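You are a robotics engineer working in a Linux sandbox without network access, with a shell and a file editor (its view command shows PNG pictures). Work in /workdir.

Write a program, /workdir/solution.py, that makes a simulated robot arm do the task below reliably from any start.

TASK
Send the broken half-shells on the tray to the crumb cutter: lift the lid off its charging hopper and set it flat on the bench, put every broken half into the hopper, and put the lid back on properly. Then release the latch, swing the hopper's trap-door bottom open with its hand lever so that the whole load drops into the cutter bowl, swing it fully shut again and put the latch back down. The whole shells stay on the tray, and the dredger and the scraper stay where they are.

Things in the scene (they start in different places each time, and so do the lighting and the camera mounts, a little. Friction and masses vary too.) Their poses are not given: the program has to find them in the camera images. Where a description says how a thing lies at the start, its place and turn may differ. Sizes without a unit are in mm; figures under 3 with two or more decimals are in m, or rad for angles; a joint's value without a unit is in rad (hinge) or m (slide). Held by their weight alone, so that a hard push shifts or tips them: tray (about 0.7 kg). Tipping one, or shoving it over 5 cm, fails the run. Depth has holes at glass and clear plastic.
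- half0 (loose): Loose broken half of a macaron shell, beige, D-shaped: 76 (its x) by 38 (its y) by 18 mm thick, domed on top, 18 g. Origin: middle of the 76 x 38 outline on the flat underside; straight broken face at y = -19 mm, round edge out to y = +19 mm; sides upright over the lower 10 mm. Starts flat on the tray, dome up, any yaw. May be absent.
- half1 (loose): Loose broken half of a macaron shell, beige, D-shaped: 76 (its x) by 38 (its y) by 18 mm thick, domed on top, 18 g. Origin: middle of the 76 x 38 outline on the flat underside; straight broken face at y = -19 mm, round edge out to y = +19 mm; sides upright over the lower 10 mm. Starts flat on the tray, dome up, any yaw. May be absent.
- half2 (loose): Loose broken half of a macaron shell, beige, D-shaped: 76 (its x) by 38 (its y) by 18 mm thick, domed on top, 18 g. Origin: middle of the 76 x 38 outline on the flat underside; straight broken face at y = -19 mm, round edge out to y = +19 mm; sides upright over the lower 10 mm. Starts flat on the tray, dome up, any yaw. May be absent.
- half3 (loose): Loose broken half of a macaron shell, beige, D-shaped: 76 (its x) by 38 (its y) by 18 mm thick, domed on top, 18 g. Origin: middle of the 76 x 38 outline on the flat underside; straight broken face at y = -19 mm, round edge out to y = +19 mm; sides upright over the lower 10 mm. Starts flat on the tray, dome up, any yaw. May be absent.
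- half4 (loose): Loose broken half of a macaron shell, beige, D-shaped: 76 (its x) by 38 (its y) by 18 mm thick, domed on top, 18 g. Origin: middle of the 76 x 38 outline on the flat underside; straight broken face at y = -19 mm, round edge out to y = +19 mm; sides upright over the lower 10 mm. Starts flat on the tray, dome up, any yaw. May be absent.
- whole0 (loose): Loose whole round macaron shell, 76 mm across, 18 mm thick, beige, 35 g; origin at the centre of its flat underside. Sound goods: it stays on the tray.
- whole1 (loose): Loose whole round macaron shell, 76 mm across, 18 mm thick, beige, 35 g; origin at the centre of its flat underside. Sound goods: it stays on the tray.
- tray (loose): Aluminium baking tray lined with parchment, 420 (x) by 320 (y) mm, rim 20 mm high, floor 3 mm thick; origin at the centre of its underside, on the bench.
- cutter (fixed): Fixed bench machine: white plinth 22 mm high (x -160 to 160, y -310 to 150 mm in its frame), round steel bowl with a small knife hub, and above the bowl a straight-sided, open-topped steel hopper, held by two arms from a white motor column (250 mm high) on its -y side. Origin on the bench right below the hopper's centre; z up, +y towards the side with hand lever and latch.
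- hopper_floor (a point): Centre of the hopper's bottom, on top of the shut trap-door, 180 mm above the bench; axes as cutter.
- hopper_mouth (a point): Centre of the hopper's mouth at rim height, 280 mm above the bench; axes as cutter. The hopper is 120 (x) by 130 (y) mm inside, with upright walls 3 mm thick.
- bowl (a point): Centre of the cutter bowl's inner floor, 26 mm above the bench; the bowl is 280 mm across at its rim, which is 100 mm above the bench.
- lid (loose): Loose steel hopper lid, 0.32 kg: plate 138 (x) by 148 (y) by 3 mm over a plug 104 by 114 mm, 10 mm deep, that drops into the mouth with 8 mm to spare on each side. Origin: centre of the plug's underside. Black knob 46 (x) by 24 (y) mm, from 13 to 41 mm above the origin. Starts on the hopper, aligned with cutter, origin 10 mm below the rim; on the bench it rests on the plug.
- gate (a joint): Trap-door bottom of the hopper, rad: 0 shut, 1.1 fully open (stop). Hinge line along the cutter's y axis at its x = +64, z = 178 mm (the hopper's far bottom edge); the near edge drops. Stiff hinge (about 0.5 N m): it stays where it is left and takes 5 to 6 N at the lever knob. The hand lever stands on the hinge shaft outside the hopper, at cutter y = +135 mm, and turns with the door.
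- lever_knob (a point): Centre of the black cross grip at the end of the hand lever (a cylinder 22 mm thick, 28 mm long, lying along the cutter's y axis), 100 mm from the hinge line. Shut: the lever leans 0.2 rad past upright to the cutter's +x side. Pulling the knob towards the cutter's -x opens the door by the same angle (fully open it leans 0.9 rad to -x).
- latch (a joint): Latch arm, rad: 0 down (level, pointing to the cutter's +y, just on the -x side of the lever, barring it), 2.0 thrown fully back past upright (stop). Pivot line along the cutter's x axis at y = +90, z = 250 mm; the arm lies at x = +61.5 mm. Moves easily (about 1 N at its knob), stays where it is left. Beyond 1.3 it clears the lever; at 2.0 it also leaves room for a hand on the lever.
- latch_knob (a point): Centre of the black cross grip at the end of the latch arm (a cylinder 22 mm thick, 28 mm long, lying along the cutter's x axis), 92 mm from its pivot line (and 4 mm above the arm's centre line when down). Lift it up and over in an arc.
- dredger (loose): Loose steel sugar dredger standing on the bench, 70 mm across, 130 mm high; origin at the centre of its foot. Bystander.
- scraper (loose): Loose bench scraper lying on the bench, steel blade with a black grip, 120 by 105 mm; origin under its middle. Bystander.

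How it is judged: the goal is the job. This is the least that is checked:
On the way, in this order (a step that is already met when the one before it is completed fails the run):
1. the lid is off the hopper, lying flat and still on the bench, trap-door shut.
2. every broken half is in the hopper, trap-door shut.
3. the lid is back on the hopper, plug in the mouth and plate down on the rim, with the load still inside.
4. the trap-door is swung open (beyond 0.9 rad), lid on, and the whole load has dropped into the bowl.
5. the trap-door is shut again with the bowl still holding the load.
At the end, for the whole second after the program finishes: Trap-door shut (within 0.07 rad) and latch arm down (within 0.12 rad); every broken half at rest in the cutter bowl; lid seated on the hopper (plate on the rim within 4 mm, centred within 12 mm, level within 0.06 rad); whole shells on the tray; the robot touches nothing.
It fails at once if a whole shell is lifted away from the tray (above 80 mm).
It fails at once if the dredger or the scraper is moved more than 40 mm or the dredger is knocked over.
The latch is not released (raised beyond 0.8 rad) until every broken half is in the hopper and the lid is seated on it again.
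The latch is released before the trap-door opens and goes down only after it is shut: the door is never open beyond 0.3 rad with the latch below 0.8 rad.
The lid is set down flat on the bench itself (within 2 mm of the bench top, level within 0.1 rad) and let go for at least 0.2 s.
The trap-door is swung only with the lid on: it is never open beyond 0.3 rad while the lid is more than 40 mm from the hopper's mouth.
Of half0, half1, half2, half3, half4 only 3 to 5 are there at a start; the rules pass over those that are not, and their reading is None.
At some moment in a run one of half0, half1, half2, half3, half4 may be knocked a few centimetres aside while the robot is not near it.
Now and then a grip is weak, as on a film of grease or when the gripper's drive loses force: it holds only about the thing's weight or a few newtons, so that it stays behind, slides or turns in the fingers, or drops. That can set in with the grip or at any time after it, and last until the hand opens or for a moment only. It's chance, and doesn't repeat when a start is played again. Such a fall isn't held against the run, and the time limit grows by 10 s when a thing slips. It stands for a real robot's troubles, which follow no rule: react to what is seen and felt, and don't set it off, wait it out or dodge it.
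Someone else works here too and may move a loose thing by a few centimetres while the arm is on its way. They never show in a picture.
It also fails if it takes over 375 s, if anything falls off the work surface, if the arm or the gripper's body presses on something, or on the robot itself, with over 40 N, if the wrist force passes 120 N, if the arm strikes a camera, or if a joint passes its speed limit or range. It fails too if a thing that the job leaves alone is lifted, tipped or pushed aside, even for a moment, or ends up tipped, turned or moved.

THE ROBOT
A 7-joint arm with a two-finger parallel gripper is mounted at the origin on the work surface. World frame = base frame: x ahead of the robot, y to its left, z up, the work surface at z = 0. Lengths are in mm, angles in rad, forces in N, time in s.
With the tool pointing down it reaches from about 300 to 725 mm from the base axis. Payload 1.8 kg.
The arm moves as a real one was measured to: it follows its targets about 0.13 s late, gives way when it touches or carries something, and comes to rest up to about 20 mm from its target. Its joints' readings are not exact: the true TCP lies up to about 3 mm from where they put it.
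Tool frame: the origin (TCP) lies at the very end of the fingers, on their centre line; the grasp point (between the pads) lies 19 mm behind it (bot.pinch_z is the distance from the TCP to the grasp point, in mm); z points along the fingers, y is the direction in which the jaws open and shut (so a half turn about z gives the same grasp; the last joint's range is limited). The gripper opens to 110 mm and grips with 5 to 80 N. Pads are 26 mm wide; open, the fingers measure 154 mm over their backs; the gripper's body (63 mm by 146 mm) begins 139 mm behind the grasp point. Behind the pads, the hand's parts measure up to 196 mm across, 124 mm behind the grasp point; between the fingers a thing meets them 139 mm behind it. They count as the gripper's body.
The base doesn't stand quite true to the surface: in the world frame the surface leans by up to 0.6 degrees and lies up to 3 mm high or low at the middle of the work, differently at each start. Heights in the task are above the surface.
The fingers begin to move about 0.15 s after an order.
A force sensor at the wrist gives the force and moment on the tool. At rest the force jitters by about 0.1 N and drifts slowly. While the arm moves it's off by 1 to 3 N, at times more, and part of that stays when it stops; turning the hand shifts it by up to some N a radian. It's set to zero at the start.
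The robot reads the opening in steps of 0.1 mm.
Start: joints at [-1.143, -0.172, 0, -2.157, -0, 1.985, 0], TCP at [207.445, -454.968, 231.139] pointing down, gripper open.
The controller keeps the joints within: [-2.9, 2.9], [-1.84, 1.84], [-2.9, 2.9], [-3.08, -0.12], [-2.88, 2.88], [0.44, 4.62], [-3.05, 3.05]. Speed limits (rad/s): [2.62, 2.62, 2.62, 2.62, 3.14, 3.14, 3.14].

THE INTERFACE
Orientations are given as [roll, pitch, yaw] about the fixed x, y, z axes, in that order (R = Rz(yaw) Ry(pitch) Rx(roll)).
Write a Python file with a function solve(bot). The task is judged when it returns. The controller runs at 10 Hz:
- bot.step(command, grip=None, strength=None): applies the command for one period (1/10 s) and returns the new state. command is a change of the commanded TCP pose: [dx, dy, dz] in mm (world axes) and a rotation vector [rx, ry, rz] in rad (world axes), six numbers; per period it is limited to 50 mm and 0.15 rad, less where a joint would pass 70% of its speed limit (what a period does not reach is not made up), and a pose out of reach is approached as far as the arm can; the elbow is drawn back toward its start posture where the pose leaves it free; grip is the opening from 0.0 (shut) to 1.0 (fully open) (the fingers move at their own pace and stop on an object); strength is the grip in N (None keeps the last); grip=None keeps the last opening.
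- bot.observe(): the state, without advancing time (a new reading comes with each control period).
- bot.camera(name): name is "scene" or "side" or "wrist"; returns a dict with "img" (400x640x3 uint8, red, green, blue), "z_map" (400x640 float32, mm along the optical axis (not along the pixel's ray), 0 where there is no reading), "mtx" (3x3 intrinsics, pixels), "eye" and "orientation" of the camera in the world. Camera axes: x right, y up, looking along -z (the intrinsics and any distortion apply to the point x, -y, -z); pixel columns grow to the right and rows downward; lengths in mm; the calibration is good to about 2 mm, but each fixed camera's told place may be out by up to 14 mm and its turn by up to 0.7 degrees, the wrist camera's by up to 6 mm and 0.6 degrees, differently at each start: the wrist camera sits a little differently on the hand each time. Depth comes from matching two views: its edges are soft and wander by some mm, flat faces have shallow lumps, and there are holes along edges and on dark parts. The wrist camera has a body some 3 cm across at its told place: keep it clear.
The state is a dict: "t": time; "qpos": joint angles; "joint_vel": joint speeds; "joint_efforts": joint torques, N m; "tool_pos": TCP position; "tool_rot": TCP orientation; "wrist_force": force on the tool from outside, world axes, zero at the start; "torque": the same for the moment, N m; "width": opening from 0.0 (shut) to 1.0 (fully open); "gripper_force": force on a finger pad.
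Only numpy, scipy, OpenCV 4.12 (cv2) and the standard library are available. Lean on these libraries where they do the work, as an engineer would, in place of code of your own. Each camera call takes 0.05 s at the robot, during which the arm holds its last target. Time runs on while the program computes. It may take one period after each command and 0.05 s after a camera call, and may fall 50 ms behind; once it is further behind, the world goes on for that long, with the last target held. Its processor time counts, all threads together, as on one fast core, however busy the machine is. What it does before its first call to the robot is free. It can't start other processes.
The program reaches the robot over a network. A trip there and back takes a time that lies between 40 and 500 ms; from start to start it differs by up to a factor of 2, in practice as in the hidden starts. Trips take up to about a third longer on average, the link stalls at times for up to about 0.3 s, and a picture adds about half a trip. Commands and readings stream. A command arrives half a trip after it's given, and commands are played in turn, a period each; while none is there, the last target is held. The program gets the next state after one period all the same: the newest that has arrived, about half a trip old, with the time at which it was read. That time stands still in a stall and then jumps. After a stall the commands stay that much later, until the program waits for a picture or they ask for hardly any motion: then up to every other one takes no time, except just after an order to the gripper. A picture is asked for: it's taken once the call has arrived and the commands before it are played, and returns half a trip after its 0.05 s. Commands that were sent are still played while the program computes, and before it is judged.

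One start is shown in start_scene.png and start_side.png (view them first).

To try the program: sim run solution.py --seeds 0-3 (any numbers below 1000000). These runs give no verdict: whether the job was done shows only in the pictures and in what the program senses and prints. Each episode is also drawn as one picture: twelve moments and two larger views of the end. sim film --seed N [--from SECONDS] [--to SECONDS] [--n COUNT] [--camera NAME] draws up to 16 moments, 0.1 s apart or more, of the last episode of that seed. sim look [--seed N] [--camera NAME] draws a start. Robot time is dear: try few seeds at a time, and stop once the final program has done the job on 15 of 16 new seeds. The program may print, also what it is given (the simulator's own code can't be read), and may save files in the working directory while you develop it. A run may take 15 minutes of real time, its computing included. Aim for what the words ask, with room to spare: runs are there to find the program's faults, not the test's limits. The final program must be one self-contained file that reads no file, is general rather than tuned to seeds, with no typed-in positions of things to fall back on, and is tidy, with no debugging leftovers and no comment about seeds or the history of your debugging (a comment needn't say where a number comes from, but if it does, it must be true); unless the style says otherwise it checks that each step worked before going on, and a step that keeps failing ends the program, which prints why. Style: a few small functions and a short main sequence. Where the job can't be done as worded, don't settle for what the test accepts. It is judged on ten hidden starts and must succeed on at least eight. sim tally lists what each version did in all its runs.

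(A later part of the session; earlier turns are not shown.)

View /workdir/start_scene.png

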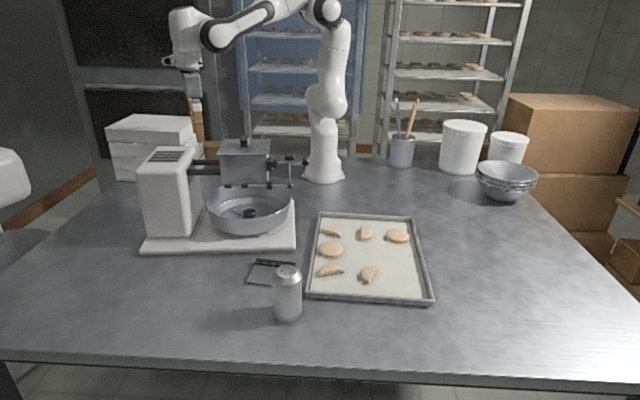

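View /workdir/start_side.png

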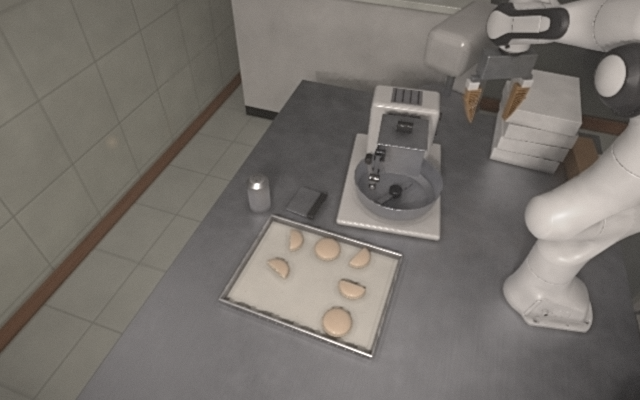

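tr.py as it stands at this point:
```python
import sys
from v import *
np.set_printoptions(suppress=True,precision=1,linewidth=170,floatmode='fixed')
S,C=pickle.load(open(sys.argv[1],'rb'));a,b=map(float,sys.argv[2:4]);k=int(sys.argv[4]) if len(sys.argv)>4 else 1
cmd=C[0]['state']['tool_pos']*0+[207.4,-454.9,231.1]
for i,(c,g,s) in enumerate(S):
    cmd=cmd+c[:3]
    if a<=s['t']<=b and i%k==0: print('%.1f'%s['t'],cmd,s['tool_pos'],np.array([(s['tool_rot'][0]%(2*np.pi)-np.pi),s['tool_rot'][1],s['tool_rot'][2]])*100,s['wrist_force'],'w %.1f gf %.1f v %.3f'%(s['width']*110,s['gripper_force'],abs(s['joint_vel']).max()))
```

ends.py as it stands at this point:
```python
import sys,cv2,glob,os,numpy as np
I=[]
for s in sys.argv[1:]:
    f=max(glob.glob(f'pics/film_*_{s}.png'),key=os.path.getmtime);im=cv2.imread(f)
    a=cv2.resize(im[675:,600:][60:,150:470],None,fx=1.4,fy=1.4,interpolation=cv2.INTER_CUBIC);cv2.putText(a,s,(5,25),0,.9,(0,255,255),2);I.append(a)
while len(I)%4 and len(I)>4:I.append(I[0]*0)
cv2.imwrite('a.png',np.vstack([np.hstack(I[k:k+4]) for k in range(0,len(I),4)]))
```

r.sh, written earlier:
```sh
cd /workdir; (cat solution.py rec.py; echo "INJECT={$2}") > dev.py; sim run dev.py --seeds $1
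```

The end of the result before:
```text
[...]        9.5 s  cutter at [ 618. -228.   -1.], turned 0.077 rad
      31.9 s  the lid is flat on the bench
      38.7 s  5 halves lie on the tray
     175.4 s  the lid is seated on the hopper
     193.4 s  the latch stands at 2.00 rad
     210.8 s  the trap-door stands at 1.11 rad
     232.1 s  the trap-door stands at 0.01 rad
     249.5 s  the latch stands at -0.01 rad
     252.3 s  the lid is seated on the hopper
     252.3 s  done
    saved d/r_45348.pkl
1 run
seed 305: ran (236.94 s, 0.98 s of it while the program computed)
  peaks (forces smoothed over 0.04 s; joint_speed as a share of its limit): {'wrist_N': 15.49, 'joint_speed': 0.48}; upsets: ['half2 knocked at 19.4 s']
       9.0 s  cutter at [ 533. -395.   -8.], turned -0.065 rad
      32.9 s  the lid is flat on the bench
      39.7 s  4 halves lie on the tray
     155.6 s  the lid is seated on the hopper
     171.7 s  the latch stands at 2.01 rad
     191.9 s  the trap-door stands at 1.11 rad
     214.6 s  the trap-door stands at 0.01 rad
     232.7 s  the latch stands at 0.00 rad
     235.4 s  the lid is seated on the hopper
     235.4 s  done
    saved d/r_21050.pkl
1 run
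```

```bash
cd /workdir; python3 - <<'E'
import pickle,numpy as np
np.set_printoptions(suppress=True,precision=2,linewidth=150)
for f in ('56401','45348','21050'):
    S,C=pickle.load(open(f'd/r_{f}.pkl','rb'));Q=np.array([s[2]['qpos'] for s in S]);print(Q.min(0),Q.max(0))
    # at each closing on a knob: sideways shift of the hand and force
    for i in range(1,len(S)-8):
        if S[i][1]==0 and S[i-1][1]>0 and S[i][2]['tool_pos'][2]>200:
            a,b=S[i][2],S[i+7][2];print('  ',round(a['t']),round(np.hypot(*a['tool_pos'][:2])),b['tool_pos']-a['tool_pos'],b['wrist_force']-a['wrist_force'],round(b['width']*110,1))
E
python3 tr.py d/r_21050.pkl 216 224 3; python3 ends.py 301 303 305
```

View /workdir/a.png

```text
[-1.14 -0.75 -0.44 -2.82 -0.27  1.4  -1.99] [ 0.87  0.62  0.72 -0.93  0.3   2.65  1.37]
   19 626 [ 0.13 -0.03 -0.05] [ 0.21 -0.33  0.49] 21.7
   159 671 [-0.33  0.05 -0.33] [-1.96  0.49  2.01] 26.1
   175 692 [-0.28 -2.59 -0.03] [ 0.04 -0.8   0.46] 25.1
   196 593 [ 0.68 -2.28 -0.04] [-1.13 -1.38 -0.38] 25.1
   217 673 [ 3.24 -0.88 -0.69] [-1.41  0.24  0.13] 26.1
[-1.14 -0.67 -0.44 -2.68 -0.23  1.36 -2.31] [ 0.77  0.67  0.67 -0.89  0.25  2.63  1.58]
   19 661 [-0.03  0.63  0.03] [-0.2  -0.39 -0.03] 21.7
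   184 666 [-3.13 -0.03 -0.66] [-3.35  0.07  2.54] 26.2
   201 693 [ 0.05 -0.51  0.03] [-0.67 -0.24  0.37] 25.7
   222 599 [ 1.3  -2.14  0.01] [-2.3  -1.    1.11] 25.7
   239 697 [ 0.26  0.07 -0.87] [0.13 0.02 0.16] 26.2
[-1.14 -0.73 -0.48 -2.69 -0.26  1.35 -2.52] [ 0.61  0.77  0.67 -0.89  0.29  2.64  1.01]
   18 667 [0.44 0.62 0.  ] [ 0.58  0.21 -0.48] 21.7
   162 642 [ 0.06 -0.07 -0.62] [-1.39  0.46  0.54] 26.1
   182 679 [-0.52 -2.6  -0.18] [ 0.15 -1.36 -0.38] 25.7
   204 587 [ 0.79 -2.63 -0.04] [-2.3  -0.22  0.92] 25.7
   222 692 [ 0.49  1.23 -0.42] [ 0.48 -0.19  0.2 ] 26.1
216.0 [ 594.4 -348.6  380.7] [ 578.4 -329.1  382.8] [-1.0 -1.4 79.1] [ 0.2 -0.0 -0.5] w 46.0 gf 0.0 v 1.150
216.3 [ 596.3 -351.0  359.9] [ 589.4 -341.3  376.0] [ -3.3  -1.8 112.5] [-0.8  0.7 -0.5] w 46.0 gf 0.0 v 1.087
216.6 [ 596.3 -351.0  354.3] [ 594.2 -343.9  356.7] [ -1.5  -1.4 139.2] [-0.7  1.2  1.1] w 46.0 gf 0.0 v 0.575
216.9 [ 595.9 -356.7  354.3] [ 598.0 -345.8  347.5] [ -0.9  -1.7 147.3] [-0.6  1.1  0.2] w 46.0 gf 0.0 v 0.067
217.2 [ 594.7 -360.1  355.9] [ 597.9 -347.6  348.9] [ -1.1  -1.1 148.2] [-0.3  1.5  0.1] w 46.0 gf 0.0 v 0.016
217.5 [ 593.8 -362.8  356.7] [ 598.3 -352.1  349.5] [ -1.6  -0.4 149.6] [-0.8  1.3  0.6] w 46.0 gf 0.0 v 0.064
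217.8 [ 592.1 -362.3  356.9] [ 599.5 -356.9  350.3] [ -2.4   0.3 150.3] [-0.7  1.0 -0.1] w 46.0 gf 0.0 v 0.026
218.1 [ 590.3 -360.6  356.9] [ 599.6 -358.4  351.0] [ -2.6   0.6 150.5] [-0.7  1.1  0.1] w 46.0 gf 0.0 v 0.022
218.4 [ 588.8 -359.1  356.5] [ 598.6 -357.0  351.6] [ -2.3   1.0 150.7] [-0.4  1.0  0.4] w 46.0 gf 0.0 v 0.054
218.7 [ 588.1 -358.7  356.1] [ 596.8 -355.8  351.3] [ -1.9   1.2 150.7] [-0.8  1.5 -0.2] w 46.0 gf 0.0 v 0.044
219.0 [ 588.4 -358.2  351.8] [ 595.3 -356.0  350.8] [ -1.7   1.4 150.6] [-1.0  1.2 -0.1] w 46.0 gf 0.0 v 0.019
219.3 [ 589.2 -357.6  339.1] [ 593.7 -355.9  348.0] [ -1.1   1.4 150.6] [-0.8  0.7  0.0] w 46.0 gf 0.0 v 0.044
219.6 [ 591.2 -357.3  326.5] [ 591.9 -355.5  339.2] [  0.4   0.8 150.6] [-0.7  1.6  0.2] w 46.0 gf 0.0 v 0.038
219.9 [ 593.8 -357.4  318.0] [ 592.2 -355.5  325.4] [  1.6   0.3 150.7] [-0.9  1.3  0.5] w 46.0 gf 0.0 v 0.126
220.2 [ 594.0 -356.2  318.0] [ 596.0 -357.5  314.8] [  1.3   0.5 150.8] [-0.8  1.6  0.5] w 46.0 gf 0.0 v 0.085
220.5 [ 593.5 -354.8  318.1] [ 597.7 -358.7  312.4] [  0.9   0.7 150.8] [-0.7  1.2  0.2] w 46.0 gf 0.0 v 0.003
220.8 [ 592.4 -352.7  318.2] [ 598.2 -359.0  312.4] [  0.6   0.9 150.8] [-0.6  1.1 -0.0] w 46.0 gf 0.0 v 0.034
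221.1 [ 591.5 -350.6  318.3] [ 597.3 -358.5  312.7] [  0.4   1.0 150.8] [-0.8  1.2 -0.1] w 46.0 gf 0.0 v 0.077
221.4 [ 591.6 -349.4  318.1] [ 595.6 -356.8  313.1] [  0.3   0.9 150.8] [-0.9  1.3 -0.1] w 46.0 gf 0.0 v 0.054
221.7 [ 591.9 -349.1  318.0] [ 594.7 -354.7  313.0] [  0.2   0.4 150.7] [-0.9  1.2 -0.2] w 46.0 gf 0.0 v 0.027
222.0 [ 591.9 -349.1  318.0] [ 594.6 -353.5  312.7] [  0.1  -0.0 150.6] [-0.7  1.2  0.1] w 46.0 gf 0.0 v 0.007
222.3 [ 591.9 -349.1  318.0] [ 595.2 -353.5  312.6] [ -0.1  -0.1 150.6] [-0.5  1.1 -0.1] w 26.1 gf 15.0 v 0.002
222.6 [ 592.2 -344.7  320.0] [ 595.2 -353.5  312.6] [ -0.1  -0.1 150.6] [-0.3  1.1  0.3] w 26.1 gf 15.0 v 0.002
222.9 [ 593.1 -331.1  325.2] [ 595.2 -353.2  312.7] [ -0.1  -0.1 150.6] [-0.8  0.1 -0.3] w 26.1 gf 15.0 v 0.014
223.2 [ 594.0 -316.9  328.1] [ 595.7 -346.2  316.0] [ -0.2  -0.0 151.5] [-1.4 -1.2 -1.2] w 26.1 gf 15.0 v 0.074
223.5 [ 594.9 -302.3  328.7] [ 596.4 -335.8  319.4] [ -0.3   0.1 152.5] [-1.3 -2.3 -1.3] w 26.1 gf 15.0 v 0.103
223.8 [ 595.9 -287.9  327.0] [ 597.3 -322.4  322.1] [ -0.4   0.2 152.7] [-1.7 -1.7 -0.7] w 26.2 gf 15.0 v 0.127
```

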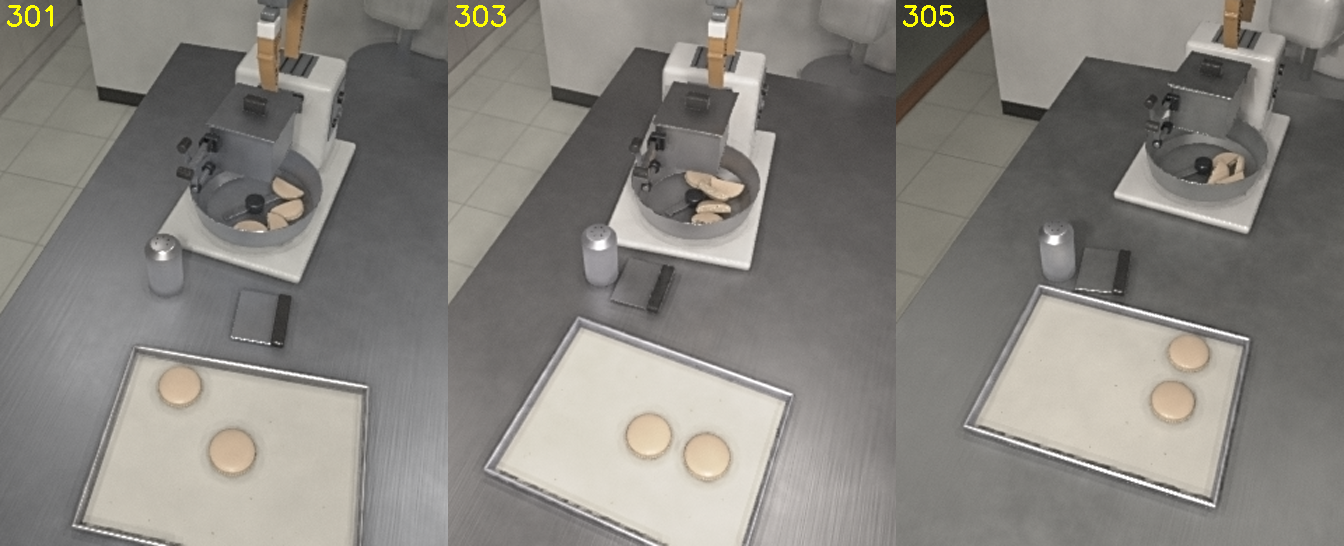

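```bash
cd /workdir; md5sum solution.py; sim run solution.py --seeds 400-407 > v3.txt 2>&1; grep -v "is in the hopper\|picture\|lid is\|printed" v3.txt; python3 ends.py 400 401 402 403 404 405 406 407
```

View /workdir/a.png

```text
af39c7079deabb12efbd8ef2a9e4c196  solution.py
seed 400: ran (202.96 s, 0.84 s of it while the program computed)
  peaks (forces smoothed over 0.04 s; joint_speed as a share of its limit): {'wrist_N': 17.33, 'joint_speed': 0.49}; upsets: ['half1 knocked at 59.7 s']
       8.5 s  cutter at [ 395. -346.    2.], turned 0.070 rad
      37.8 s  3 halves lie on the tray
     145.5 s  the latch stands at 2.00 rad
     164.4 s  the trap-door stands at 1.11 rad
     184.6 s  the trap-door stands at 0.00 rad
     199.1 s  the latch stands at -0.01 rad
     201.6 s  done
seed 401: ran (242.25 s, 1.26 s of it while the program computed)
  peaks (forces smoothed over 0.04 s; joint_speed as a share of its limit): {'wrist_N': 18.84, 'joint_speed': 0.48}
       9.0 s  cutter at [ 527. -324.   -1.], turned 0.128 rad
      37.9 s  5 halves lie on the tray
     182.0 s  the latch stands at 1.96 rad
     200.2 s  the trap-door stands at 1.12 rad
     221.4 s  the trap-door stands at 0.04 rad
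     238.3 s  the latch stands at -0.01 rad
     240.8 s  done
seed 402: ran (203.23 s, 1.12 s of it while the program computed)
  peaks (forces smoothed over 0.04 s; joint_speed as a share of its limit): {'wrist_N': 17.71, 'joint_speed': 0.49}
       8.3 s  cutter at [ 358. -384.   -1.], turned 0.120 rad
      37.3 s  3 halves lie on the tray
     146.2 s  the latch stands at 2.02 rad
     163.2 s  the trap-door stands at 1.10 rad
     182.6 s  the trap-door stands at -0.02 rad
     199.2 s  the latch stands at -0.01 rad
     201.8 s  done
seed 403: ran (235.55 s, 1.27 s of it while the program computed)
  peaks (forces smoothed over 0.04 s; joint_speed as a share of its limit): {'wrist_N': 16.11, 'joint_speed': 0.48}; upsets: ['half1 knocked at 8.3 s']
       9.3 s  cutter at [ 530. -354.   -0.], turned 0.099 rad
      40.4 s  4 halves lie on the tray
     175.6 s  the latch stands at 1.96 rad
     193.2 s  the trap-door stands at 1.10 rad
     214.4 s  the trap-door stands at -0.01 rad
     231.4 s  the latch stands at -0.01 rad
     234.1 s  done
seed 404: ran (233.79 s, 0.72 s of it while the program computed)
  peaks (forces smoothed over 0.04 s; joint_speed as a share of its limit): {'wrist_N': 16.84, 'joint_speed': 0.43}; upsets: ['half2 knocked at 68.7 s']
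       9.1 s  cutter at [ 525. -188.   -1.], turned -0.079 rad
      36.8 s  4 halves lie on the tray
      67.3 s  the half slipped from the fingers
     175.4 s  the latch stands at 1.92 rad
     193.1 s  the trap-door stands at 1.12 rad
     213.8 s  the trap-door stands at 0.02 rad
     229.9 s  the latch stands at -0.01 rad
     232.4 s  done
seed 405: ran (227.79 s, 0.62 s of it while the program computed)
  peaks (forces smoothed over 0.04 s; joint_speed as a share of its limit): {'wrist_N': 18.32, 'joint_speed': 0.44}; upsets: ['half3 knocked at 61.1 s']
       9.3 s  cutter at [ 487. -235.   -1.], turned -0.119 rad
      38.7 s  4 halves lie on the tray
     169.7 s  the latch stands at 1.98 rad
     187.9 s  the trap-door stands at 1.12 rad
     207.3 s  the trap-door stands at 0.03 rad
     223.7 s  the latch stands at -0.01 rad
     226.3 s  done
seed 406: ran (252.03 s, 1.02 s of it while the program computed)
  peaks (forces smoothed over 0.04 s; joint_speed as a share of its limit): {'wrist_N': 16.64, 'joint_speed': 0.57}; upsets: ['half4 knocked at 24.7 s']
       8.8 s  cutter at [ 435. -302.   -1.], turned -0.033 rad
      38.1 s  5 halves lie on the tray
     154.0 s  the lid slipped from the fingers
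     193.3 s  the latch stands at 1.98 rad
     211.0 s  the trap-door stands at 1.12 rad
     231.5 s  the trap-door stands at 0.00 rad
     248.0 s  the latch stands at -0.01 rad
     250.6 s  done
seed 407: ran (202.38 s, 0.66 s of it while the program computed)
  peaks (forces smoothed over 0.04 s; joint_speed as a share of its limit): {'wrist_N': 16.27, 'joint_speed': 0.49}; upsets: ['half2 knocked at 58.9 s']
       8.9 s  cutter at [ 471. -310.    2.], turned 0.146 rad
      39.5 s  3 halves lie on the tray
     143.6 s  the latch stands at 2.00 rad
     162.1 s  the trap-door stands at 1.10 rad
     181.6 s  the trap-door stands at -0.02 rad
     198.4 s  the latch stands at -0.01 rad
     201.0 s  done
8 run
```

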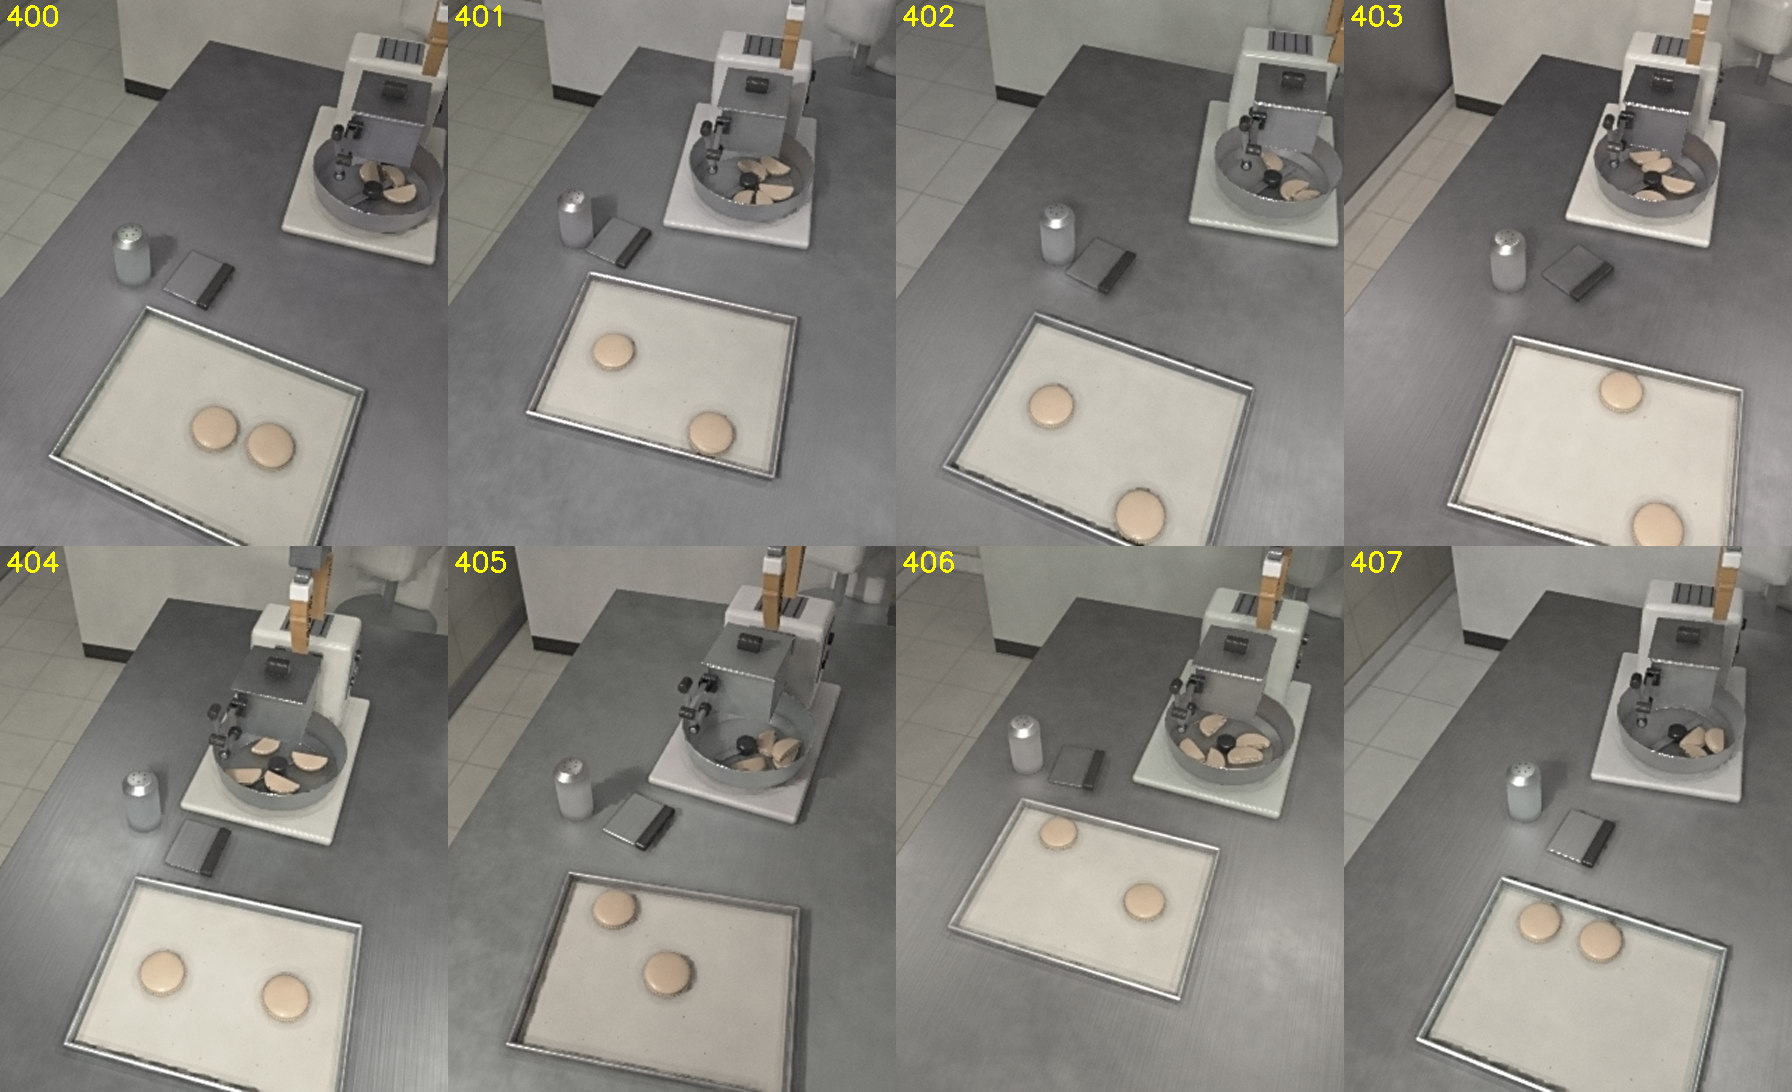

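```bash
cd /workdir; sim run solution.py --seeds 408-415 > v4.txt 2>&1; grep -v "is in the hopper\|picture\|lid is\|printed" v4.txt; python3 ends.py 408 409 410 411 412 413 414 415
```

View /workdir/a.png

```text
seed 408: ran (199.47 s, 0.93 s of it while the program computed)
  peaks (forces smoothed over 0.04 s; joint_speed as a share of its limit): {'wrist_N': 15.86, 'joint_speed': 0.48}; upsets: ['half2 knocked at 36.8 s']
       9.0 s  cutter at [ 578. -237.   -2.], turned -0.170 rad
      37.4 s  3 halves lie on the tray
     138.8 s  the latch stands at 1.93 rad
     155.2 s  the trap-door stands at 1.10 rad
     176.4 s  the trap-door stands at -0.03 rad
     195.6 s  the latch stands at -0.01 rad
     198.1 s  done
seed 409: ran (198.69 s, 0.8 s of it while the program computed)
  peaks (forces smoothed over 0.04 s; joint_speed as a share of its limit): {'wrist_N': 16.88, 'joint_speed': 0.49}
       8.6 s  cutter at [ 424. -322.    0.], turned 0.163 rad
      37.5 s  3 halves lie on the tray
     143.4 s  the latch stands at 2.03 rad
     160.8 s  the trap-door stands at 1.10 rad
     179.8 s  the trap-door stands at -0.02 rad
     194.8 s  the latch stands at 0.00 rad
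     197.3 s  done
seed 410: ran (227.06 s, 0.86 s of it while the program computed)
  peaks (forces smoothed over 0.04 s; joint_speed as a share of its limit): {'wrist_N': 15.58, 'joint_speed': 0.5}; upsets: ['half0 knocked at 60.7 s']
       8.8 s  cutter at [ 544. -337.   -2.], turned -0.100 rad
      39.7 s  4 halves lie on the tray
     167.8 s  the latch stands at 1.96 rad
     184.9 s  the trap-door stands at 1.10 rad
     205.9 s  the trap-door stands at -0.01 rad
     223.1 s  the latch stands at 0.00 rad
     225.7 s  done
seed 411: ran (213.97 s, 1.23 s of it while the program computed)
  peaks (forces smoothed over 0.04 s; joint_speed as a share of its limit): {'wrist_N': 18.99, 'joint_speed': 0.47}; upsets: ['half3 knocked at 15.9 s']
       8.9 s  cutter at [ 500. -232.    2.], turned 0.133 rad
      36.3 s  3 halves lie on the tray
      87.7 s  the half slipped from the fingers
     157.5 s  the latch stands at 1.98 rad
     175.4 s  the trap-door stands at 1.13 rad
     195.1 s  the trap-door stands at 0.04 rad
     210.0 s  the latch stands at -0.01 rad
     212.6 s  done
seed 412: ran (199.47 s, 1.04 s of it while the program computed)
  peaks (forces smoothed over 0.04 s; joint_speed as a share of its limit): {'wrist_N': 15.2, 'joint_speed': 0.48}; upsets: ['half4 knocked at 15.1 s']
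       9.0 s  cutter at [ 583. -264.    1.], turned -0.090 rad
      40.7 s  3 halves lie on the tray
     140.2 s  the latch stands at 1.95 rad
     157.0 s  the trap-door stands at 1.11 rad
     178.7 s  the trap-door stands at 0.00 rad
     195.6 s  the latch stands at 0.00 rad
     198.1 s  done
seed 413: ran (199.59 s, 1.14 s of it while the program computed)
  peaks (forces smoothed over 0.04 s; joint_speed as a share of its limit): {'wrist_N': 16.13, 'joint_speed': 0.47}
       8.8 s  cutter at [ 534. -283.   -1.], turned 0.105 rad
      36.7 s  3 halves lie on the tray
     140.6 s  the latch stands at 1.95 rad
     158.5 s  the trap-door stands at 1.11 rad
     179.5 s  the trap-door stands at 0.00 rad
     195.7 s  the latch stands at -0.01 rad
     198.2 s  done
seed 414: ran (262.47 s, 1.41 s of it while the program computed)
  peaks (forces smoothed over 0.04 s; joint_speed as a share of its limit): {'wrist_N': 15.08, 'joint_speed': 0.45}; upsets: ['half1 knocked at 42.0 s']
       9.1 s  cutter at [ 553. -340.    4.], turned -0.205 rad
      41.6 s  5 halves lie on the tray
     160.2 s  the lid slipped from the fingers
     200.9 s  the latch stands at 1.93 rad
     218.8 s  the trap-door stands at 1.10 rad
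     241.7 s  the trap-door stands at 0.00 rad
     258.4 s  the latch stands at 0.00 rad
     261.0 s  done
seed 415: ran (251.29 s, 1.3 s of it while the program computed)
  peaks (forces smoothed over 0.04 s; joint_speed as a share of its limit): {'wrist_N': 15.88, 'joint_speed': 0.47}; upsets: ['half4 knocked at 31.0 s']
       9.3 s  cutter at [ 486. -272.   -5.], turned 0.087 rad
      39.3 s  5 halves lie on the tray
     193.9 s  the latch stands at 1.97 rad
     211.2 s  the trap-door stands at 1.11 rad
     231.0 s  the trap-door stands at 0.00 rad
     247.1 s  the latch stands at -0.01 rad
     249.8 s  done
8 run
```

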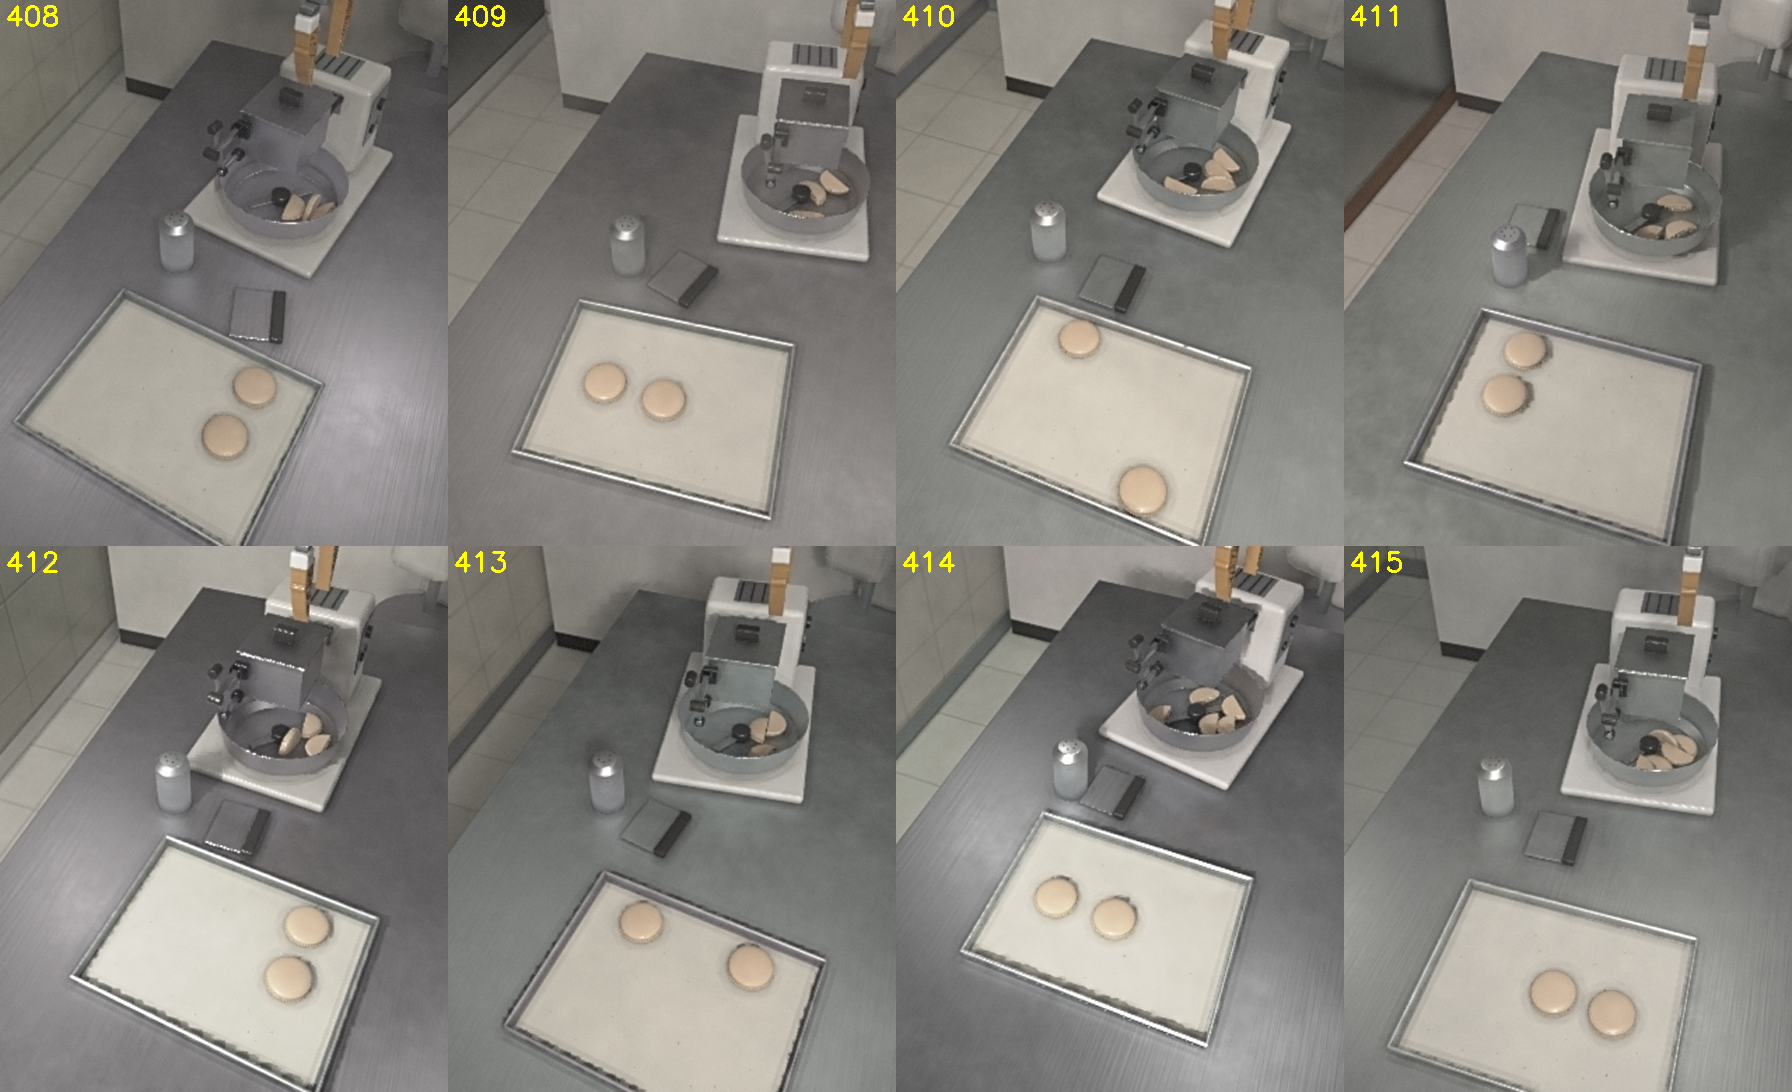

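```bash
cd /workdir; for s in $(seq 400 415); do sim film --seed $s --from 0 --to 190 --n 2 --camera side | awk '{print $2}'; done > parts.txt; python3 - <<'E'
import cv2,numpy as np
I=[]
for f in open('parts.txt').read().split():
    im=cv2.imread(f);w=im.shape[1]//2 if im.shape[1]/im.shape[0]<3 else im.shape[0]*4//3
    a,b=[cv2.cvtColor(x,cv2.COLOR_BGR2GRAY) for x in (im[:,:w],im[:,w:2*w])]
    b=np.clip(b*(np.median(a)/np.median(b)),0,255).astype('u1')
    o=cv2.resize(np.dstack([b,b,a]),(600,450),interpolation=cv2.INTER_CUBIC)[120:,120:500];cv2.putText(o,f[-7:-4],(5,25),0,.8,(0,255,255),2);I.append(o)
print(im.shape);cv2.imwrite('a.png',np.vstack([np.hstack(I[k:k+4]) for k in range(0,16,4)]))
E
md5sum solution.py; sim tally | tail -15; grep -n -i "seed\|debug\|open(" solution.py; grep -c knocked v3.txt v4.txt; grep -h "moved" v3.txt v4.txt; wc -l solution.py
```

View /workdir/a.png

```text
(450, 1200, 3)
af39c7079deabb12efbd8ef2a9e4c196  solution.py
versions 1-3: 3 runs
version 4, dev.py: 2 runs, on seeds 1-2; peak wrist force 19 N, highest fall 61 mm, largest shift of a thing to be left alone 0 mm
version 5, dev.py: 4 runs, on seeds 3-6; peak wrist force 16 N, highest fall 59 mm, largest shift of a thing to be left alone 0 mm
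version 6, dev.py: 1 runs, on seeds 34; peak wrist force 16 N, highest fall 60 mm, largest shift of a thing to be left alone 0 mm
version 7, dev.py: 1 runs, on seeds 6; peak wrist force 14 N, highest fall 223 mm, largest shift of a thing to be left alone 0 mm
version 8, dev.py: 1 runs, on seeds 14; peak wrist force 16 N, highest fall 240 mm, largest shift of a thing to be left alone 0 mm
version 9, dev.py: 1 runs, on seeds 24; peak wrist force 17 N, highest fall 70 mm, largest shift of a thing to be left alone 0 mm
version 10, solution.py: 8 runs, on seeds 100-107; peak wrist force 17 N, highest fall 95 mm, largest shift of a thing to be left alone 0 mm
version 11, solution.py: 8 runs, on seeds 200-207; peak wrist force 18 N, highest fall 84 mm, largest shift of a thing to be left alone 0 mm
version 12, dev.py: 1 runs, on seeds 205; peak wrist force 2 N, highest fall 0 mm, largest shift of a thing to be left alone 0 mm
version 13, solution.py: 8 runs, on seeds 300-307; peak wrist force 19 N, highest fall 71 mm, largest shift of a thing to be left alone 0 mm
version 14, dev.py: 3 runs, on seeds 301,303,305; peak wrist force 16 N, highest fall 77 mm, largest shift of a thing to be left alone 0 mm
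version 15, solution.py as it stands: 16 runs, on seeds 400-415; peak wrist force 19 N, highest fall 75 mm, largest shift of a thing to be left alone 0 mm
v3.txt:6
v4.txt:6
848 solution.py
```

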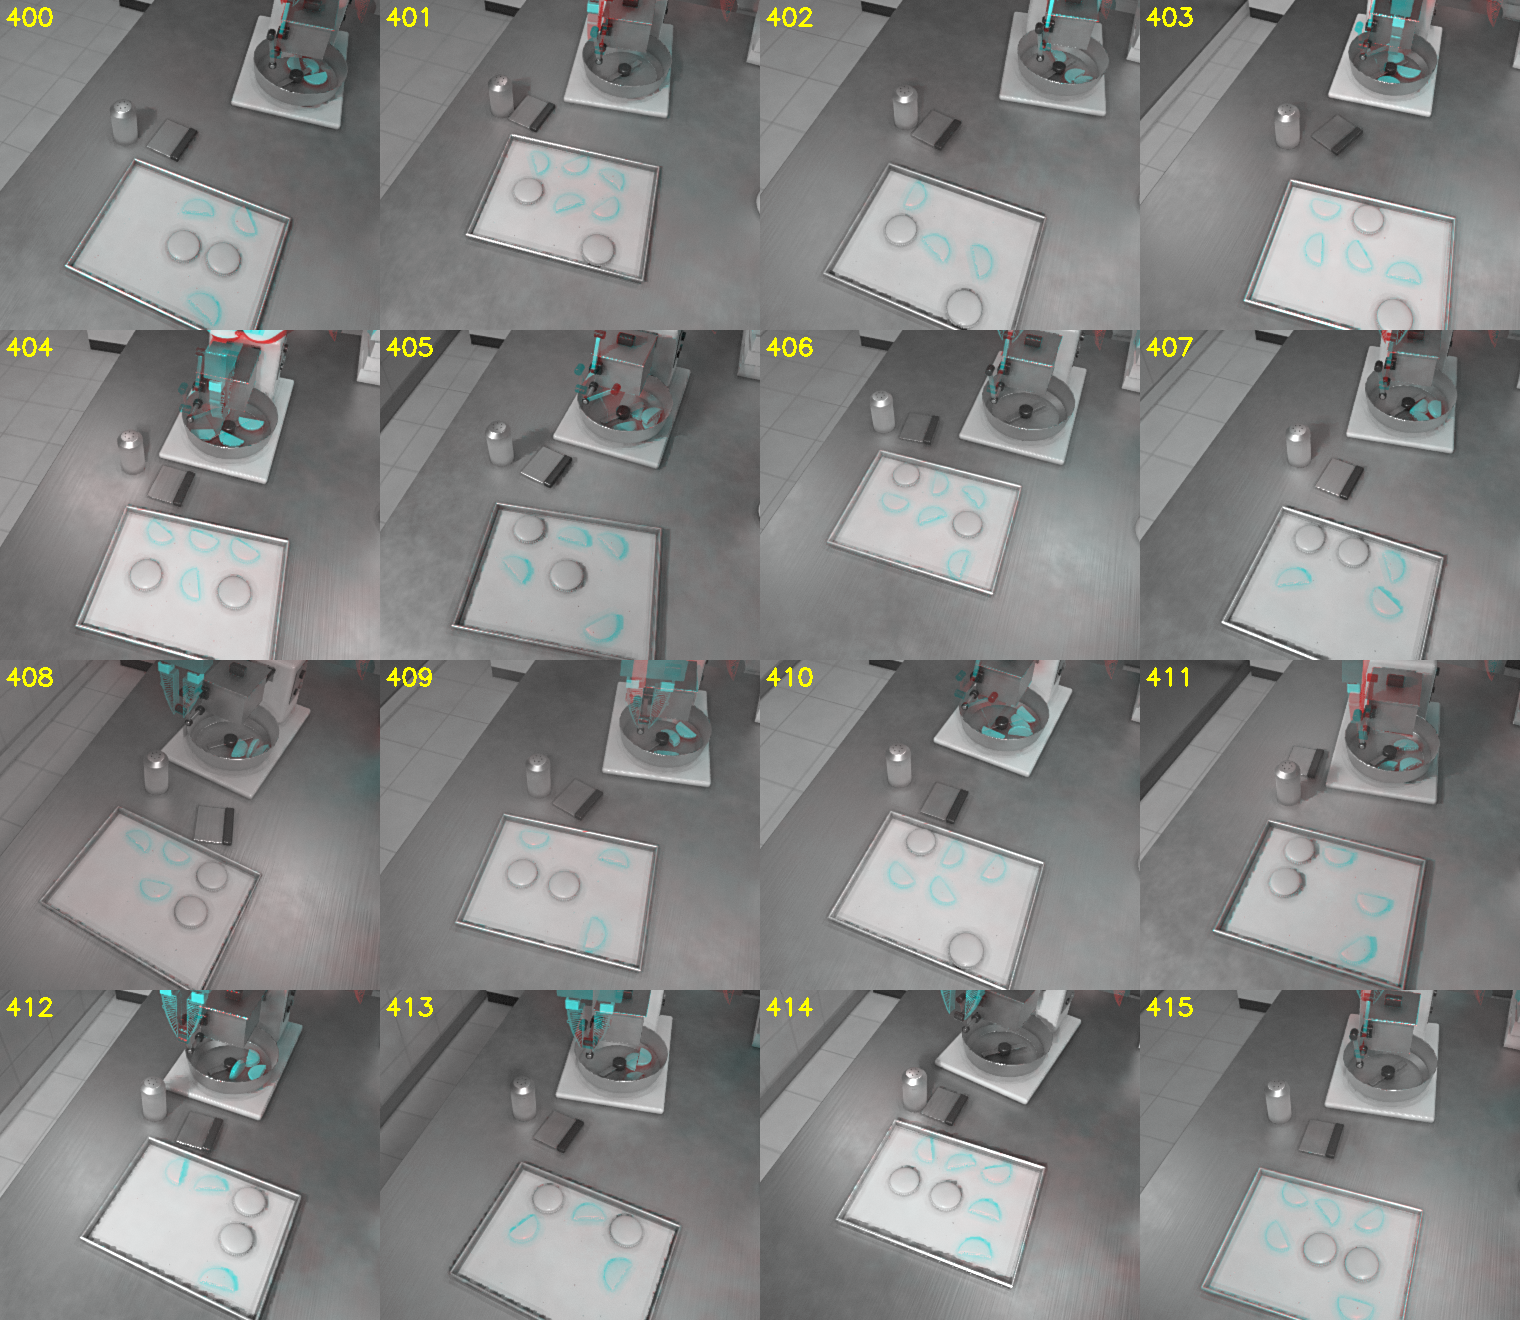

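```bash
cd /workdir; rm -rf d __pycache__ a.png b.png a1.py a2.py p1.py p2.py p3.py t?.py v.py lib.py ed.py dev.py rec.py r.sh sheet.py tr.py fk.py ends.py looks.txt parts.txt v?.txt w3*.txt; ls; md5sum solution.py
```

```text
pics
solution.py
start_scene.png
start_side.png
af39c7079deabb12efbd8ef2a9e4c196  solution.py
```

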